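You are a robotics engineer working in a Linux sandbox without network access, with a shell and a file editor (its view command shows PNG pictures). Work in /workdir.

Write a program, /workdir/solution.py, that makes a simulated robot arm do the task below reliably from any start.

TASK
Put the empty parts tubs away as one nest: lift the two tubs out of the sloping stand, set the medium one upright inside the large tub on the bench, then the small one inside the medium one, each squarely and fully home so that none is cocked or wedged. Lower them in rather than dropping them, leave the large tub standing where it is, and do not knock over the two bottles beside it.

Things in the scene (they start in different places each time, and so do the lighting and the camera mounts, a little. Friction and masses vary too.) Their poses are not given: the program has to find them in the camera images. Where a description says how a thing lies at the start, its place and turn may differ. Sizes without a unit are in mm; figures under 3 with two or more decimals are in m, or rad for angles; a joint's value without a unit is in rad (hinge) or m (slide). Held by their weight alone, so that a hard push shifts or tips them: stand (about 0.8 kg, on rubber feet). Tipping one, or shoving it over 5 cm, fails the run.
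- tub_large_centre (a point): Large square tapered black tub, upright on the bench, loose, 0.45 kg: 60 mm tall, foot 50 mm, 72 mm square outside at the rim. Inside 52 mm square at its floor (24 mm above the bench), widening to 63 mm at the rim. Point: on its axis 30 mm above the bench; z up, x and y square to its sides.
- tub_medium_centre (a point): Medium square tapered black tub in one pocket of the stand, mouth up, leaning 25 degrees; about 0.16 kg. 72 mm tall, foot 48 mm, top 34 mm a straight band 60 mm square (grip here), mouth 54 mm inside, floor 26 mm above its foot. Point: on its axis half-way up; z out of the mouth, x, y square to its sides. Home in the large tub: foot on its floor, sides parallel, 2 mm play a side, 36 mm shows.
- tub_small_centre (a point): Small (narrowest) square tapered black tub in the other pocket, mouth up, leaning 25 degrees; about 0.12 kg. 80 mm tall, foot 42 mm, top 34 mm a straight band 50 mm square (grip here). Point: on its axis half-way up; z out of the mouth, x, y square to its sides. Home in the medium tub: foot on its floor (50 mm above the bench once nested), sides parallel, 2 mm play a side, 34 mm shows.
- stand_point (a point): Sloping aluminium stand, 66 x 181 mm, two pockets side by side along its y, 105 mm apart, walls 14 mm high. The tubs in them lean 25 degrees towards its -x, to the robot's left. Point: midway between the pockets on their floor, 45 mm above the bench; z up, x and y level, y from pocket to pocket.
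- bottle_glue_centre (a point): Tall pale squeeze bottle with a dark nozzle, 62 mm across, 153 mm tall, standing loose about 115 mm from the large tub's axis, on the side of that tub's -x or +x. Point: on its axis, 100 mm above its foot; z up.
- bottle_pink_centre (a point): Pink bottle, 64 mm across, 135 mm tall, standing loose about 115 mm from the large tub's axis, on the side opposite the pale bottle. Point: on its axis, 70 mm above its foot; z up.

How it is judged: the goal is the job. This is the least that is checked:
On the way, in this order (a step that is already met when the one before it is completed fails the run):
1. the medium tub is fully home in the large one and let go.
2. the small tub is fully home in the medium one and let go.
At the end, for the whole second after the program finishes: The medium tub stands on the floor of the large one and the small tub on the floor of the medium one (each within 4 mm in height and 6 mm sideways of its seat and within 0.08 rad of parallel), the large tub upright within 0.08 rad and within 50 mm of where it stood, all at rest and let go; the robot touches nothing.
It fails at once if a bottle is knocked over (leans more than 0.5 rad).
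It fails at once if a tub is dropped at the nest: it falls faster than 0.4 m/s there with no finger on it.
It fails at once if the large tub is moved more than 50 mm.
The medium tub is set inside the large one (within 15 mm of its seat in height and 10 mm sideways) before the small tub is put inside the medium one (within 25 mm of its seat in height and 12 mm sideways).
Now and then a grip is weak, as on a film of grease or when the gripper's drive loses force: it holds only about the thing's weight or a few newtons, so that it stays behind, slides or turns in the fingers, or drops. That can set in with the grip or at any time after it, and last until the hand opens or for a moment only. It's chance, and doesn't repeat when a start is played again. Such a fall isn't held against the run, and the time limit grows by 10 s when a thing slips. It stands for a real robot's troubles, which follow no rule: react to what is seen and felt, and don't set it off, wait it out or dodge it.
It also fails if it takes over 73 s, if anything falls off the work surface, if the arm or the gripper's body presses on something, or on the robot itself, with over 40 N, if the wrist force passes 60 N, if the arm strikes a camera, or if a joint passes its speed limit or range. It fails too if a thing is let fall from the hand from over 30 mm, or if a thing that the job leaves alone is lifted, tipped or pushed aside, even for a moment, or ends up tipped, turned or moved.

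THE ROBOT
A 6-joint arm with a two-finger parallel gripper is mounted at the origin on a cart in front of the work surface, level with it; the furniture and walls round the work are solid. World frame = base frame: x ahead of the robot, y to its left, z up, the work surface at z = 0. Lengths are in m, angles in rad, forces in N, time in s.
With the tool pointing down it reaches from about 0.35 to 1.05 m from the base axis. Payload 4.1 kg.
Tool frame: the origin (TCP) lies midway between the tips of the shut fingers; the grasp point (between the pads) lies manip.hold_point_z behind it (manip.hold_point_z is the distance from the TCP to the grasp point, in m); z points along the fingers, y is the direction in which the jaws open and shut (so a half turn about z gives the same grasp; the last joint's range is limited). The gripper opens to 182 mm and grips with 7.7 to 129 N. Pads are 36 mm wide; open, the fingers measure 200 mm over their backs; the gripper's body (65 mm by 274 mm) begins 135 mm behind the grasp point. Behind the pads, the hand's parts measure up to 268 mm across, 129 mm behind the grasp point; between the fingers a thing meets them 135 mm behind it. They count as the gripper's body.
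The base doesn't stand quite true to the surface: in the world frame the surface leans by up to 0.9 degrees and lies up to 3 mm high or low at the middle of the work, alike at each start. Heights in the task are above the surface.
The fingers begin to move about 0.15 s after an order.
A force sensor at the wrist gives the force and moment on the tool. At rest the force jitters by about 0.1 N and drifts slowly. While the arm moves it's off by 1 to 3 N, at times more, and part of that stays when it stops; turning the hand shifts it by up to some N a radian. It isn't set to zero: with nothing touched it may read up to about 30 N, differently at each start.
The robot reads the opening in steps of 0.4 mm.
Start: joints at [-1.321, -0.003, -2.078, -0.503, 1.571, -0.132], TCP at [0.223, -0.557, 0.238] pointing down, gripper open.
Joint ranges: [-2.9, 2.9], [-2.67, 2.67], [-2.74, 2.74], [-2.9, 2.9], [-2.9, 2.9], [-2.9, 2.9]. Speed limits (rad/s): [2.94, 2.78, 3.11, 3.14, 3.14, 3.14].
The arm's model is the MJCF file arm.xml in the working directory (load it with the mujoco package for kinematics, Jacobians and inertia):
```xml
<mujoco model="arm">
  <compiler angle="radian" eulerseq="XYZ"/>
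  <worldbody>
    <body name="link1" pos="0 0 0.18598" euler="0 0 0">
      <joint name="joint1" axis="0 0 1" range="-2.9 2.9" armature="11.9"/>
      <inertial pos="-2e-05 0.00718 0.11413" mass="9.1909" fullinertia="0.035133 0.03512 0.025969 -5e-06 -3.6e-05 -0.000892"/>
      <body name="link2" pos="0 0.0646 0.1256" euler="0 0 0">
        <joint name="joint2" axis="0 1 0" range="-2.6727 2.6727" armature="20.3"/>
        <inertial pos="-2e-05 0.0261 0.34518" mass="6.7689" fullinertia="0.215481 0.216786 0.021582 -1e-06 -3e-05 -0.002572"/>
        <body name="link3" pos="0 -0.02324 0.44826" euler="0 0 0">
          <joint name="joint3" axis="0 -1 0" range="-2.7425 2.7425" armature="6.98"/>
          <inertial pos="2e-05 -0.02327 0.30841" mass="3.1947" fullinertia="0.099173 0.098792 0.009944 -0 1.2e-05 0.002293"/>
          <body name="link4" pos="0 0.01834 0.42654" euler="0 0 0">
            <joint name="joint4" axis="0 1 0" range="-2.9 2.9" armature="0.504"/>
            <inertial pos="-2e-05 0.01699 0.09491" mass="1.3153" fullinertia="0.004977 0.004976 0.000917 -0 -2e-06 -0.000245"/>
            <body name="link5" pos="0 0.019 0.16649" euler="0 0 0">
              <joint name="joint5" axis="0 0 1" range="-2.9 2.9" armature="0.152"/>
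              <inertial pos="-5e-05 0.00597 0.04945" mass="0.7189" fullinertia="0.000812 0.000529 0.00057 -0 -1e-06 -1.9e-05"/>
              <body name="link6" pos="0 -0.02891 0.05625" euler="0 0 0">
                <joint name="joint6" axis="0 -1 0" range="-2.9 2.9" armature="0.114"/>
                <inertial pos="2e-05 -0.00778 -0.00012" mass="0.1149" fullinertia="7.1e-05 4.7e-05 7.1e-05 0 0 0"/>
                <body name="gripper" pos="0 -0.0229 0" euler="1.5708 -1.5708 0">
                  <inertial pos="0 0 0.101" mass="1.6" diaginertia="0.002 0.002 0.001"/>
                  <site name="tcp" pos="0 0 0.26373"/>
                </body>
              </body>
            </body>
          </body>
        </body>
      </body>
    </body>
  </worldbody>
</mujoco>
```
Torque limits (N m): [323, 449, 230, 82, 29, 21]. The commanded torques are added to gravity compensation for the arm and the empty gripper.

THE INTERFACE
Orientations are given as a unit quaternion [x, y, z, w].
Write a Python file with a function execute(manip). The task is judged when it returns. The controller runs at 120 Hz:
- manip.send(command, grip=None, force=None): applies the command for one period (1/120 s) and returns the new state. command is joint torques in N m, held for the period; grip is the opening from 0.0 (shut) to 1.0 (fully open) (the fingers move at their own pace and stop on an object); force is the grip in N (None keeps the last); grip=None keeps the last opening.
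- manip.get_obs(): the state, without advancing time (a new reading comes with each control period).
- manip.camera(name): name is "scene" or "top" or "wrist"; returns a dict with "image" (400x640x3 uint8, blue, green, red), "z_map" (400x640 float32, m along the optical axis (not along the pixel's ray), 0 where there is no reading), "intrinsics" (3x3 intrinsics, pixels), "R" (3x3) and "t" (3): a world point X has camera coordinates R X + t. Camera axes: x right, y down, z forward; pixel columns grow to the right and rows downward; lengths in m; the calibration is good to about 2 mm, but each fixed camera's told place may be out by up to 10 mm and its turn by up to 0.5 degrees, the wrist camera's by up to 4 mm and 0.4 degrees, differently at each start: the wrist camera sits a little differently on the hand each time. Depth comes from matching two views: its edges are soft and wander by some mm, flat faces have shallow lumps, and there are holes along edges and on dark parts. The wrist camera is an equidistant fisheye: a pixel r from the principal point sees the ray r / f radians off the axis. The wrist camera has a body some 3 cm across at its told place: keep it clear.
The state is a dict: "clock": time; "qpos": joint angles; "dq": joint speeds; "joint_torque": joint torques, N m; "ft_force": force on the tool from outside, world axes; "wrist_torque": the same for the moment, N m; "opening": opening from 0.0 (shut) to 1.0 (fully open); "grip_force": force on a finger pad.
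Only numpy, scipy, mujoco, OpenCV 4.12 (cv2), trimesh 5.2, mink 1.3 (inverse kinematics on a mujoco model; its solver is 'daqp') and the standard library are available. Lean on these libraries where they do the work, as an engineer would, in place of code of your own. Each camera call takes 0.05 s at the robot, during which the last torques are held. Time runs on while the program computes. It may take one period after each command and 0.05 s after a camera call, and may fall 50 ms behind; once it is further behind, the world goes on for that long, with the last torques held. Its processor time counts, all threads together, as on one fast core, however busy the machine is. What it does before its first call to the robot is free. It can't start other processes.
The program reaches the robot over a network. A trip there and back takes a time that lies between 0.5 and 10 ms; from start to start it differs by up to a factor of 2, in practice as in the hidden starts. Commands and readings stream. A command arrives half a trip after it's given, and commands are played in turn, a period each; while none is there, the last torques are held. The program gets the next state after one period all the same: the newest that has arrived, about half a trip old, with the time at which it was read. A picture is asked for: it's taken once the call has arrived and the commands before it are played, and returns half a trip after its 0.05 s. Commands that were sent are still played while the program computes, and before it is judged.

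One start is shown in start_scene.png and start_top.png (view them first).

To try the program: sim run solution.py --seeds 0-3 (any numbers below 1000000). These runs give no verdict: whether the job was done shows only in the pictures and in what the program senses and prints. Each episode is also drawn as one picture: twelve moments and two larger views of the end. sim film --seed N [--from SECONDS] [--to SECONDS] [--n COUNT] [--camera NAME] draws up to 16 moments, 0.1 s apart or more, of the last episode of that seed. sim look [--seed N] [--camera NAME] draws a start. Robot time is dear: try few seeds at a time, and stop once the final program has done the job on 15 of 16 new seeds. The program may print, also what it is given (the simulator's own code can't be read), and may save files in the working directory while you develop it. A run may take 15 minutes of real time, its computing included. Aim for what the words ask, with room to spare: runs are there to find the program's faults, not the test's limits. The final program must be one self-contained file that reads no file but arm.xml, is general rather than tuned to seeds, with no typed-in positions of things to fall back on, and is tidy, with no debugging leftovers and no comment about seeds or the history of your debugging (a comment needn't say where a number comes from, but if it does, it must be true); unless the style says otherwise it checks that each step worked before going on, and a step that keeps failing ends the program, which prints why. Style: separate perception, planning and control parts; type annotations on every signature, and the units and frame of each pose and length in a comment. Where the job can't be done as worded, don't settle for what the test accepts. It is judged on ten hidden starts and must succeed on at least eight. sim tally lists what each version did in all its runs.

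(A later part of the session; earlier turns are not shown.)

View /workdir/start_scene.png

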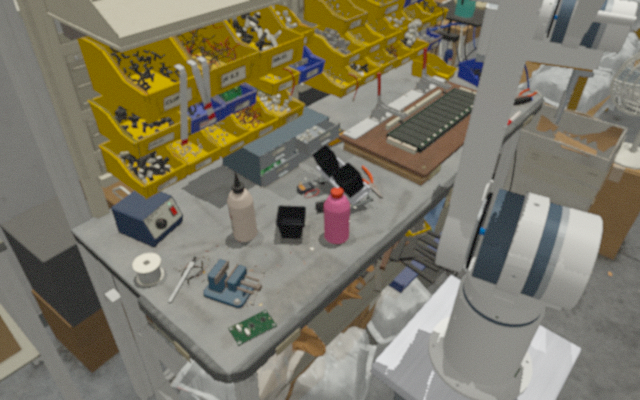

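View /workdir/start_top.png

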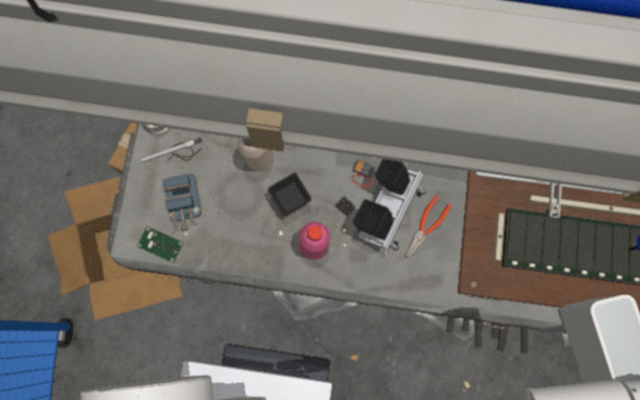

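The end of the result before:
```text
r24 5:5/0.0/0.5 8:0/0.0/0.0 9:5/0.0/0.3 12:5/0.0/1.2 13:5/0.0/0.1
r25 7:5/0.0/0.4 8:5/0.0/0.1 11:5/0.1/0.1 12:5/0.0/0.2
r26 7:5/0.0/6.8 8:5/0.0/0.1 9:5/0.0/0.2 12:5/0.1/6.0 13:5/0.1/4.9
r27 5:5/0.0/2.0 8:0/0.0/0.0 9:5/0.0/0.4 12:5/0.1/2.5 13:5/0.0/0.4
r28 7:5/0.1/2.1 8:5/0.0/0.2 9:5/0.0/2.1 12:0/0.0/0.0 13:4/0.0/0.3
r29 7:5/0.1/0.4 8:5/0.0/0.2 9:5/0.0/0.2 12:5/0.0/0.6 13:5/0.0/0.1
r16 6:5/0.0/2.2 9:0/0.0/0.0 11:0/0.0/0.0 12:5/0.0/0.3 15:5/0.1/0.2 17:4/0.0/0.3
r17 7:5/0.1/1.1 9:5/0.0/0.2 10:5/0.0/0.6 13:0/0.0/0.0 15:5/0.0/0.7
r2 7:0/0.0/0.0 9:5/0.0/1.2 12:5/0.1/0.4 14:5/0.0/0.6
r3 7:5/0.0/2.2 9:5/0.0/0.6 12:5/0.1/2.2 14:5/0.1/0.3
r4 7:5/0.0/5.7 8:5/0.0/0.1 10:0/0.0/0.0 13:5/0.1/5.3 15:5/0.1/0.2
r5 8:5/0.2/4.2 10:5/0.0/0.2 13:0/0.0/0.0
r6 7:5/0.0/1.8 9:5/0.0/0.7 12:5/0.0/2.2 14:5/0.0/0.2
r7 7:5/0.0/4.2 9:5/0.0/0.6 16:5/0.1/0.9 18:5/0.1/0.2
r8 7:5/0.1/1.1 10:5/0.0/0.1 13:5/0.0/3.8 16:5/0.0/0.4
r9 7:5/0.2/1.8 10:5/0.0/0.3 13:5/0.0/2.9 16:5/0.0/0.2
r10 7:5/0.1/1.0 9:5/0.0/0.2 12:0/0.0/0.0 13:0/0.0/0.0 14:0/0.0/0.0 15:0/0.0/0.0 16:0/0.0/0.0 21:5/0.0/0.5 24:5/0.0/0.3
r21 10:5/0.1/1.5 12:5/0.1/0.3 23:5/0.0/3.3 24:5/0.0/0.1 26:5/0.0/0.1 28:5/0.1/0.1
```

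```bash
cd /workdir; wc -l solution.py; awk 'length>120{print FILENAME": "FNR}' solution.py; sed -n '195,620p' solution.py
```

```bash
cd /workdir; sed -n '620,1010p' solution.py
```

```bash
cd /workdir; sed -n '1010,$p' solution.py
```

```text
1418 solution.py
solution.py: 960
    side = (gap + FINGER_THICKNESS) / 2
    finger = (PAD_HALF_WIDTH, FINGER_THICKNESS / 2, 0.070)
    parts = [((0, -side, -0.070), finger, finger_margin),        # centre, half sizes, margin
             ((0, side, -0.070), finger, finger_margin),
             ((0, 0, -0.195), (0.033, 0.137, 0.055), 0.012),
             ((0.065, -0.005, -0.245), (0.038, 0.022, 0.022), 0.015),
             ((0, 0, -0.310), (0.060, 0.060, 0.060), 0.015)]
    return [Box(make_pose(centre), np.array(half), margin) for centre, half, margin in parts]


def load_box(tub: Tub, in_hand: Pose) -> Box:
    """Box round a tub whose pose in the tool frame is in_hand."""
    return Box(in_hand @ make_pose(tub.centre), np.array([tub.top, tub.top, tub.height]) / 2, 0.008)


# ======================================================================================
# Perception
# ======================================================================================

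class View:
    """One picture with its depth; camera_pose and points are in the world frame (m)."""

    def __init__(self, shot: dict[str, Any], fisheye: bool, shift: Array) -> None:
        """shift (m, world) corrects the camera's told place."""
        self.focal = np.diag(shot["intrinsics"])[:2]
        self.principal = shot["intrinsics"][:2, 2]
        self.camera_pose = np.eye(4)
        self.camera_pose[:3, :3] = shot["R"].T
        self.camera_pose[:3, 3] = self.eye = shift - shot["R"].T @ shot["t"]
        self.grey = cv2.cvtColor(shot["image"], cv2.COLOR_BGR2GRAY).astype(np.float32)
        self.value = cv2.blur(cv2.cvtColor(shot["image"], cv2.COLOR_BGR2HSV)[..., 2], (3, 3))
        self.depth = shot["z_map"]
        self.valid = self.depth > 0
        rows, columns = self.depth.shape
        x, y = np.meshgrid((np.arange(columns) - self.principal[0]) / self.focal[0],
                           (np.arange(rows) - self.principal[1]) / self.focal[1])
        stretch = 1.0
        if fisheye:
            angle = np.maximum(np.hypot(x, y), 1e-9)
            stretch = np.tan(angle) / angle
        local = np.stack([x * stretch * self.depth, y * stretch * self.depth, self.depth], axis=-1)
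        self.points = to_parent(self.camera_pose, local.reshape(-1, 3)).reshape(local.shape)

    def solid(self) -> Array:
        """Mask of the depth readings that are not smeared across an edge."""
        kernel = np.ones((3, 3), np.uint8)
        spread = cv2.dilate(self.depth, kernel) - cv2.erode(np.where(self.valid, self.depth, 9), kernel)
        return self.valid & (spread < 0.035 * self.depth)


class WristView(View):
    """A picture from the fisheye on the hand; tool is the hand's pose (world), gap the opening (m)."""

    def __init__(self, shot: dict[str, Any], tool: Pose, gap: float, side_error: float) -> None:
        """side_error (m, along tool y) is how far the told camera place is out."""
        super().__init__(shot, True, -side_error * tool[:3, 1])
        self.tool, self.gap = tool, gap

    def project(self, points: Array) -> Array:
        """Pixels (column, row) at which points (m, world) are seen."""
        local = to_local(self.camera_pose, points)
        radius = np.maximum(np.hypot(local[..., 0], local[..., 1]), 1e-9)
        scale = np.arctan2(radius, local[..., 2]) / radius
        return local[..., :2] * scale[..., None] * self.focal + self.principal

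    def in_frame(self, points: Array) -> Array:
        """Which points (m, world) fall inside the picture."""
        pixels = self.project(points)
        return ((pixels > 4) & (pixels < np.array(self.depth.shape[::-1]) - 5)).all(-1)

    def behind_hand(self, points: Array, margin: float) -> Array:
        """Which lines of sight to points (m, world) pass within margin (m) of fingers or body."""
        eye = to_local(self.tool, self.eye)
        rays = to_local(self.tool, points) - eye + 1e-12
        inner = self.gap / 2
        parts = [((0, 0, -0.205), (0.031, 0.137, 0.046))]            # centre, half sizes; tool frame
        for side in (-1, 1):
            parts += [((0, side * (inner + 0.0045), -0.070), (PAD_HALF_WIDTH, 0.0045, 0.070)),
                      ((0, side * (inner + 0.022), -0.145), (0.028, 0.022, 0.016))]
        hit = np.zeros(len(points), bool)
        for centre, half in np.array(parts):
            low, high = (centre - half - margin - eye) / rays, (centre + half + margin - eye) / rays
            hit |= np.minimum(low, high).max(1) < np.maximum(low, high).min(1)
        return hit

    def outline(self, tub: Tub, pose: Pose) -> tuple[Array, Array, Array]:
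        """Starts, ends (m) and outward normals of the edges of a tub's silhouette; all world."""
        corners = to_parent(pose, tub.hull)
        local = to_local(self.camera_pose, corners)
        order = cv2.convexHull((1e3 * local[:, :2] / local[:, 2:]).astype(np.float32), returnPoints=False)
        start, end = corners[order.ravel()], corners[np.roll(order.ravel(), -1)]
        normals = unit(np.cross(start - self.eye, end - self.eye))
        inward = normals @ (corners.mean(0) - self.eye) > 0
        return start, end, np.where(inward[:, None], -normals, normals)

    def beyond_outline(self, tub: Tub, pose: Pose, points: Array) -> Array:
        """How far (m) points (m, world) appear outside the silhouette of a tub at pose (world)."""
        if to_local(self.camera_pose, to_parent(pose, tub.hull))[:, 2].min() < 0.03:
            return np.full(len(points), np.inf)          # beside or behind the camera
        return ((points - self.eye) @ self.outline(tub, pose)[2].T).max(1)


def camera_side_error(view: WristView) -> float:
    """Offset (m, along tool y) of the pads as seen from where they are: evenly about the TCP."""
    local = to_local(view.tool, view.points[view.valid & (view.depth < 0.3)])
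    pads = local[(np.abs(local[:, 0]) < 0.012) & (local[:, 2] > -0.06) & (local[:, 2] < -0.015), 1]
    faces = [pads[np.abs(pads - side * view.gap / 2) < 0.012] for side in (-1, 1)]
    if min(map(len, faces)) < 30:
        raise StepFailed("the wrist camera does not show the fingers")
    return float(np.mean([np.median(face) for face in faces]))


@dataclass(frozen=True)
class Bench:
    """The work surface: pose (world) has z along its normal; brightness is in grey levels."""
    pose: Pose
    brightness: float

    def height(self, points: Array) -> Array:
        """Height (m) of points (m, world) above the surface."""
        return (points - self.pose[:3, 3]) @ self.pose[:3, 2]


def find_bench(view: WristView) -> Bench:
    """Fit the surface that lies near z = 0 below the camera."""
    near = (view.valid & (np.abs(view.points[..., 2]) < 0.012)
            & (np.linalg.norm(view.points[..., :2] - view.eye[:2], axis=-1) < 0.3))
    points, values = view.points[near][::7], view.value[near][::7]
    if len(points) < 500:
        raise StepFailed("the bench is not in view")
    design = np.c_[points[:, :2], np.ones(len(points))]
    keep = np.ones(len(points), bool)
    for tolerance in (0.006, 0.003, 0.002, 0.002):
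        plane = np.linalg.lstsq(design[keep], points[keep, 2], rcond=None)[0]
        keep = np.abs(design @ plane - points[:, 2]) < tolerance
    pose = frame_along(np.array([-plane[0], -plane[1], 1]), np.array([1.0, 0, 0]))
    return Bench(shifted(pose, (0, 0, plane[2])), float(np.percentile(values[keep], 60)))


@dataclass(frozen=True)
class Fit:
    pose: Pose           # the tub's, world frame
    score: float         # share of the depth pixels and outline that agree with it
    pinned: bool         # whether edges were found in two directions, so that it cannot slide


# How far a fit may stray from its guess: x, y, z (m), then turns about them (rad); tub frame.
FREE = np.array([0.05, 0.05, 0.05, 1.0, 1.0, 1.0])
UPRIGHT = np.array([0.05, 0.05, 3e-4, 1e-4, 1e-4, 1.0])
GOOD_FIT, FIRST_SIGHT_FIT, SURE_FIT = 0.6, 0.7, 0.8
POCKET_DEPTH = 0.018     # m of a standing tub's foot that a pocket's wall may hide


class TubFinder:
    """Fits the tubs' shapes to the depth of dark pixels and to dark-to-light edges."""

    def __init__(self, view: WristView, bench: Bench) -> None:
        self.view, self.bench = view, bench
        self.edge_level = 0.45 * bench.brightness
        height = bench.height(view.points)
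        self.raised = view.valid & (height > 0.010) & (height < 0.35)
        dark = ((view.value < 0.52 * bench.brightness) & (self.raised | ~view.valid)).astype(np.uint8)
        borders = cv2.findContours(dark, cv2.RETR_EXTERNAL, cv2.CHAIN_APPROX_SIMPLE)[0]
        self.dark = cv2.drawContours(dark, borders, -1, 1, cv2.FILLED) > 0   # filled: floors can glare

    def refine(self, tub: Tub, guess: Pose, others: dict[Tub, Pose], freedom: Array = FREE) -> Fit:
        """Best pose near guess, given where the other tubs are (all poses world)."""
        window = self._window(tub, guess, 16)
        raised = self.raised[window]
        points = self.view.points[window][raised]
        points = points[(self.dark[window][raised] | (self.view.beyond_outline(tub, guess, points) < -0.003))
                        & (np.linalg.norm(points - to_parent(guess, tub.centre), axis=1) < 0.08)
                        & ~self.view.behind_hand(points, 0.003)]
        points = points[::1 + len(points) // 1000]
        sunk = POCKET_DEPTH if freedom is FREE and guess[2, 2] > 0.8 else -np.inf
        points = points[to_local(guess, points)[:, 2] > sunk]
        own = self._gap(tub, guess, points)
        for other, pose in others.items():
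            own[self._gap(other, pose, points) < np.minimum(own, 0.006)] = np.inf
        points = points[np.isfinite(own)]
        pose = guess
        for scale in (0.006, 0.004, 0.003):
            pose = self._step(pose, guess, freedom, [self._depth_terms(tub, pose, points, scale)])
        for reach in (0.007, 0.006, 0.005, 0.004, 0.003, 0.003, 0.003):
            edges = self._edge_terms(tub, pose, others, reach, sunk)
            pose = self._step(pose, guess, freedom, [self._depth_terms(tub, pose, points, 0.002), edges])
        _, normals, offsets, weights = self._edge_terms(tub, pose, others, 0.003, sunk)
        on_edge = (weights > 0) & (np.abs(offsets) < 0.0012)
        agreeing = self._agreeing_pixels(tub, pose, others)
        depth_votes = min(len(agreeing) / 2, 80)
        votes = depth_votes * agreeing.sum() / max(len(agreeing), 1) + on_edge.sum()
        pinned = np.linalg.eigvalsh(normals[on_edge].T @ normals[on_edge])[1] > 6
        return Fit(pose, float(votes / max(depth_votes + len(on_edge), 40)), bool(pinned))

    def refine_large(self, guess: Pose, others: dict[Tub, Pose]) -> Fit:
        """As refine, for the large tub: it stands on the bench, at the height this picture shows."""
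        points = self.view.points[self.view.valid][::11]
        height = self.bench.height(points)
        around = (np.abs(height) < 0.007) & (np.linalg.norm(points - guess[:3, 3], axis=1) < 0.12)
        level = np.median(height[around]) if around.sum() > 50 else 0.0
        normal = self.bench.pose[:3, 2]
        foot = guess[:3, 3] + (level - self.bench.height(guess[:3, 3])) * normal
        return self.refine(LARGE, shifted(frame_along(normal, guess[:3, 0]), foot), others, UPRIGHT)

    def search(self, tub: Tub, others: dict[Tub, Pose]) -> Fit:
        """Best pose (world) of the tub, lying any way up, among the dark things not yet known."""
        best = Fit(np.eye(4), 0.0, False)
        for points in self._blobs(others):
            rough = []
            for guess in self._guesses(tub, points):
                pose = guess
                for scale in (0.012, 0.008, 0.005, 0.004, 0.003):
                    pose = self._step(pose, guess, FREE, [self._depth_terms(tub, pose, points, scale)])
                rough.append((np.minimum(self._gap(tub, pose, points), 0.006).mean(), pose))
            for misfit, pose in sorted(rough, key=lambda entry: entry[0])[:3]:
                if misfit < 0.004 and self.view.in_frame(to_parent(pose, tub.centre)):
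                    fit = self.refine(tub, pose, others)
                    if fit.pinned and fit.score > best.score:
                        best = fit
        return best

    def _agreeing_pixels(self, tub: Tub, pose: Pose, others: dict[Tub, Pose]) -> Array:
        """For each depth pixel that should show the tub at pose (world), whether it does."""
        view = self.view
        window = self._window(tub, pose, 0)
        points = view.points[window][view.valid[window]]
        judged = (view.beyond_outline(tub, pose, points) < -0.002) & ~view.behind_hand(points, 0.004)
        for other, other_pose in others.items():
            middles = to_parent(other_pose, other.centre), to_parent(pose, tub.centre)
            if np.linalg.norm(middles[0] - view.eye) < np.linalg.norm(middles[1] - view.eye):
                judged &= view.beyond_outline(other, other_pose, points) > 0.003
        return self._gap(tub, pose, points[judged]) < 0.003

    def _window(self, tub: Tub, pose: Pose, border: int) -> tuple[slice, slice]:
        """Every other row and column of the picture round a tub at pose (world); border in pixels."""
        pixels = self.view.project(to_parent(pose, tub.hull))
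        (left, top), (right, bottom) = np.maximum([pixels.min(0) - border, pixels.max(0) + border], 0).astype(int)
        return np.s_[top:bottom:2, left:right:2]

    def _gap(self, tub: Tub, pose: Pose, points: Array) -> Array:
        """Distance (m) of points (m, world) from the visible faces of a tub at pose (world)."""
        return tub.surface_gap(to_local(pose, points), to_local(pose, self.view.eye))[0]

    def _depth_terms(self, tub: Tub, pose: Pose, points: Array, scale: float) -> tuple[Array, ...]:
        """Places (m), normals (tub frame), offsets (m) and weights that pull faces onto points."""
        local = to_local(pose, points)
        distance, offsets, normals = tub.surface_gap(local, to_local(pose, self.view.eye))
        return local, normals, offsets, 1 / (0.002 * (1 + (distance / scale) ** 2)) ** 2

    def _edge_terms(self, tub: Tub, pose: Pose, others: dict[Tub, Pose], reach: float,
                    sunk: float) -> tuple[Array, ...]:
        """As _depth_terms, but pulling the outline above height sunk (m) onto edges up to reach (m) away."""
        view = self.view
        start, end, normals = view.outline(tub, pose)
        counts = (np.linalg.norm(end - start, axis=1) / 0.002).astype(int)
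        counts[counts < 3] = 0
        edge = np.repeat(np.arange(len(counts)), counts)
        share = np.concatenate([(np.arange(n) + 0.5) / max(n, 1) for n in counts])
        places, normals = start[edge] + share[:, None] * (end - start)[edge], normals[edge]
        seen = view.in_frame(places) & ~view.behind_hand(places, 0.004) & (to_local(pose, places)[:, 2] > sunk)
        for other, other_pose in others.items():
            seen &= view.beyond_outline(other, other_pose, places) > 0.002
        places, normals = places[seen], normals[seen]
        if not len(places):
            return places, normals, np.zeros(0), np.zeros(0)
        pitch, span = 0.0003, 4                                      # m per sample; samples a side
        count = round(reach / pitch) + span
        steps = pitch * np.arange(-count, count + 1)
        pixels = view.project(places[:, None] + steps[:, None] * normals[:, None]).astype(np.float32)
        profile = cv2.remap(view.grey, pixels, None, cv2.INTER_LINEAR, borderMode=cv2.BORDER_REPLICATE)
        inner, outer = profile[:, :-2 * span], profile[:, 2 * span:]
        rise = np.where((inner < self.edge_level) & (outer > 0.9 * self.edge_level), outer - inner, 0)
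        rows, peak = np.arange(len(places)), rise.argmax(1)
        slopes = np.maximum(np.diff(profile, axis=1), 0)
        window = np.clip(peak[:, None] + np.arange(-1, 2 * span + 1), 0, slopes.shape[1] - 1)
        slopes = slopes[rows[:, None], window] ** 2 + 1e-9
        offsets = (slopes * (steps[window] + pitch / 2)).sum(1) / slopes.sum(1)
        found = rise[rows, peak] > 0.12 * self.bench.brightness
        weights = found / (0.0005 ** 2 * (1 + (offsets / (0.4 * reach)) ** 2) ** 2)
        return to_local(pose, places), normals @ pose[:3, :3], offsets, weights

    @staticmethod
    def _step(pose: Pose, guess: Pose, freedom: Array, terms: list[tuple[Array, ...]]) -> Pose:
        """One Gauss-Newton step on pose (world), tied to guess as loosely as freedom says."""
        strayed = np.r_[to_local(guess, pose[:3, 3]), turn_between(guess, pose)]
        matrix, pull = np.diag(freedom ** -2.0), -strayed / freedom ** 2
        for places, normals, offsets, weights in terms:
            jacobian = np.c_[normals, np.cross(places, normals)]
            matrix += (jacobian.T * weights) @ jacobian
            pull += (jacobian.T * weights) @ offsets
        change = np.linalg.solve(matrix + np.diag([1e4] * 3 + [30] * 3), pull)
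        return pose @ make_pose(change[:3], change[3:])

    def _blobs(self, others: dict[Tub, Pose]) -> list[Array]:
        """Clusters of dark points (m, world) of about a tub's size, the known tubs left out."""
        cell = 0.004
        points = self.view.points[self.dark & self.raised & self.view.solid()]
        points = points[(self.bench.height(points) < 0.19) & ~self.view.behind_hand(points, 0.003)
                        & (np.linalg.norm(points[:, :2] - self.view.eye[:2], axis=1) < 0.40)]
        for other, pose in others.items():
            points = points[~(other.encloses(to_local(pose, points), 0.006)
                              & (self._gap(other, pose, points) < 0.006))]
        if not len(points):
            return []
        cells = tuple(((points[:, :2] - points[:, :2].min(0)) / cell).astype(int).T)
        grid = np.zeros((cells[0].max() + 1, cells[1].max() + 1))
        np.add.at(grid, cells, 1)
        labels = ndimage.label(ndimage.binary_dilation(grid >= 2), np.ones((3, 3)))[0]
        areas = np.bincount(labels.ravel()) * cell ** 2
        blobs = []
        for label in np.flatnonzero((areas > 0.0018) & (areas < 0.02)):
            blob = points[labels[cells] == label]
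            blob = blob[np.linalg.norm(blob - np.median(blob, axis=0), axis=1) < 0.06]   # sheds dark clutter
            if label and len(blob) > 100:
                blobs.append(blob[::1 + len(blob) // 300])
        return blobs

    def _guesses(self, tub: Tub, points: Array) -> Iterable[Pose]:
        """Poses (world) squared up with the blob's largest flat face, and with the bench."""
        trios = points[np.random.default_rng(0).integers(len(points), size=(200, 3))]
        normals = unit(np.cross(trios[:, 1] - trios[:, 0], trios[:, 2] - trios[:, 0]))
        support = (np.abs(points @ normals.T - (trios[:, 0] * normals).sum(1)) < 0.002).sum(0)
        flat = normals[np.argmax(support * normals.any(1))]
        for normal in (flat, self.bench.pose[:3, 2]):
            frame = frame_along(normal, np.eye(3)[np.argmin(np.abs(normal))])
            angle = cv2.minAreaRect((1e3 * to_local(frame, points)[:, :2]).astype(np.float32))[2]
            frame = frame @ make_pose(turn=(0, 0, np.radians(angle)))
            middle = np.percentile(to_local(frame, points), (3, 97), axis=0).mean(0)
            for k, sign in itertools.product(range(3), (1, -1)):
                pose = frame_along(sign * frame[:3, k], frame[:3, (k + 1) % 3])
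                yield shifted(pose, to_parent(frame, middle)) @ make_pose(-tub.centre)


def without(poses: dict[Tub, Pose], tub: Tub | None) -> dict[Tub, Pose]:
    return {other: pose for other, pose in poses.items() if other is not tub}


def locate_tubs(finder: TubFinder, wanted: Sequence[Tub], last_seen: dict[Tub, Pose]) -> dict[Tub, Pose]:
    """Poses (world) of the wanted tubs in view: where last seen, in the nest, or wherever they lie."""
    known = {tub: pose for tub, pose in last_seen.items() if tub is LARGE or tub not in wanted}
    for tub in wanted:
        if tub is not LARGE and tub in last_seen:
            guesses = [last_seen[tub], *([seat_of(tub, known)] if OUTER[tub] in known else [])]
            fit = max((finder.refine(tub, guess, known) for guess in guesses), key=lambda fit: fit.score)
            if fit.score > SURE_FIT:
                known[tub] = fit.pose
    fits = {tub: finder.search(tub, known) for tub in wanted if tub not in known}
    accepted = []
    for tub, fit in sorted(fits.items(), key=lambda item: -item[1].score):
        middle = to_parent(fit.pose, tub.centre)
        if fit.score > FIRST_SIGHT_FIT and all(np.linalg.norm(middle - other) > 0.05 for other in accepted):
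            accepted.append(middle)
            known[tub] = fit.pose
    if LARGE in wanted and LARGE in known:
        others = without(known, LARGE)
        fit = finder.refine_large(known[LARGE], others)
        if fit.score < GOOD_FIT:                         # knocked aside, or else covered by another tub
            fit = finder.search(LARGE, others)
            fit = finder.refine_large(fit.pose, others) if fit.score > FIRST_SIGHT_FIT else fit
        if fit.score > GOOD_FIT and fit.pinned and fit.pose[2, 2] > 0.99:
            known[LARGE] = fit.pose
        elif all(np.linalg.norm(pose[:2, 3] - known[LARGE][:2, 3]) > 0.05 for pose in others.values()):
            del known[LARGE]
    return {tub: known[tub] for tub in wanted if tub in known}


def locate_in_hand(finder: TubFinder, tub: Tub, expected: Pose, others: dict[Tub, Pose]) -> Pose:
    """Pose (tool frame) of the held tub, which may have slid or swung from expected (tool frame)."""
    tool = finder.view.tool
    along_jaws = np.abs(expected[1, :3]) > 0.7           # the pads fix this axis of the tub
    freedom = np.r_[np.where(along_jaws, 1e-4, 0.05), np.where(along_jaws, 1.0, 5e-4)]
    best = finder.refine(tub, tool @ expected, others, freedom)
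    if best.score < SURE_FIT:
        for swing, slide in itertools.product((0, -0.25, 0.25, -0.5, 0.5, -0.8, 0.8), (0, 0.012)):
            moved = make_pose((0, 0, slide - 0.012), (0, swing, 0)) @ shifted(expected, (0, 0, 0.012))
            fit = finder.refine(tub, tool @ moved, others, freedom)
            if fit.score > best.score + 0.03:
                best = fit
    if best.score < GOOD_FIT:
        raise StepFailed(f"the {tub.name} tub is not seen between the fingers")
    return np.linalg.inv(tool) @ best.pose


def with_nest_at(tubs: dict[Tub, Pose], nested: Sequence[Tub], pose: Pose) -> dict[Tub, Pose]:
    """The tubs' poses (world) with the large one moved to pose (world), and the nested ones along."""
    move = pose @ np.linalg.inv(tubs[LARGE])
    return tubs | {tub: move @ tubs[tub] for tub in (LARGE, *nested)}


def locate_nest(finder: TubFinder, tubs: dict[Tub, Pose], nested: Sequence[Tub]) -> Pose | None:
    """The large tub's pose (world) near where it was last seen; None if too little of it shows."""
    for _ in range(3):
        fit = finder.refine_large(tubs[LARGE], without(tubs, LARGE))
        tubs = with_nest_at(tubs, nested, fit.pose)
    return fit.pose if fit.score > SURE_FIT and fit.pinned else None


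def find_obstacles(views: Sequence[WristView], room: Array, bench: Bench, tubs: dict[Tub, Pose]) -> Array:
    """Points (m, world) on all that stands on or round the bench, the tubs left out.

    room holds a fixed camera's points (m, world), which fill in what the wrist camera misses.
    """
    cell = 0.006
    clouds = []
    room = room[bench.height(room) > 0.03]
    for view in views:
        points = view.points[view.solid()]
        points = points[(bench.height(points) > 0.006) & (np.linalg.norm(points - view.eye, axis=1) > 0.15)]
        for tub, pose in tubs.items():                   # depth smears a little way beyond an outline
            points = points[view.beyond_outline(tub, pose, points) > 0.008]
        clouds.append(points[~view.behind_hand(points, 0.006)])
        room = room[~view.in_frame(room)]
    points = np.vstack([*clouds, room])
    points = points[(points[:, 0] > 0.28) & (points[:, 0] < 0.80) & (np.abs(points[:, 1]) < 0.55)]
    cells = np.floor(points / cell).astype(int) + 200
    points = points[np.unique(cells @ (1, 1000, 1000000), return_index=True)[1]]
    for tub, pose in tubs.items():
        points = points[~tub.encloses(to_local(pose, points), 0.008)]
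    return np.vstack([points, bottle_points(points, tubs[LARGE])])


def bottle_points(seen: Array, nest: Pose) -> Array:
    """Points (m, world) all round the two bottles, of which only a part is among the seen points.

    The bottles stand on opposite sides of the large tub, whose pose (world) is nest.
    """
```

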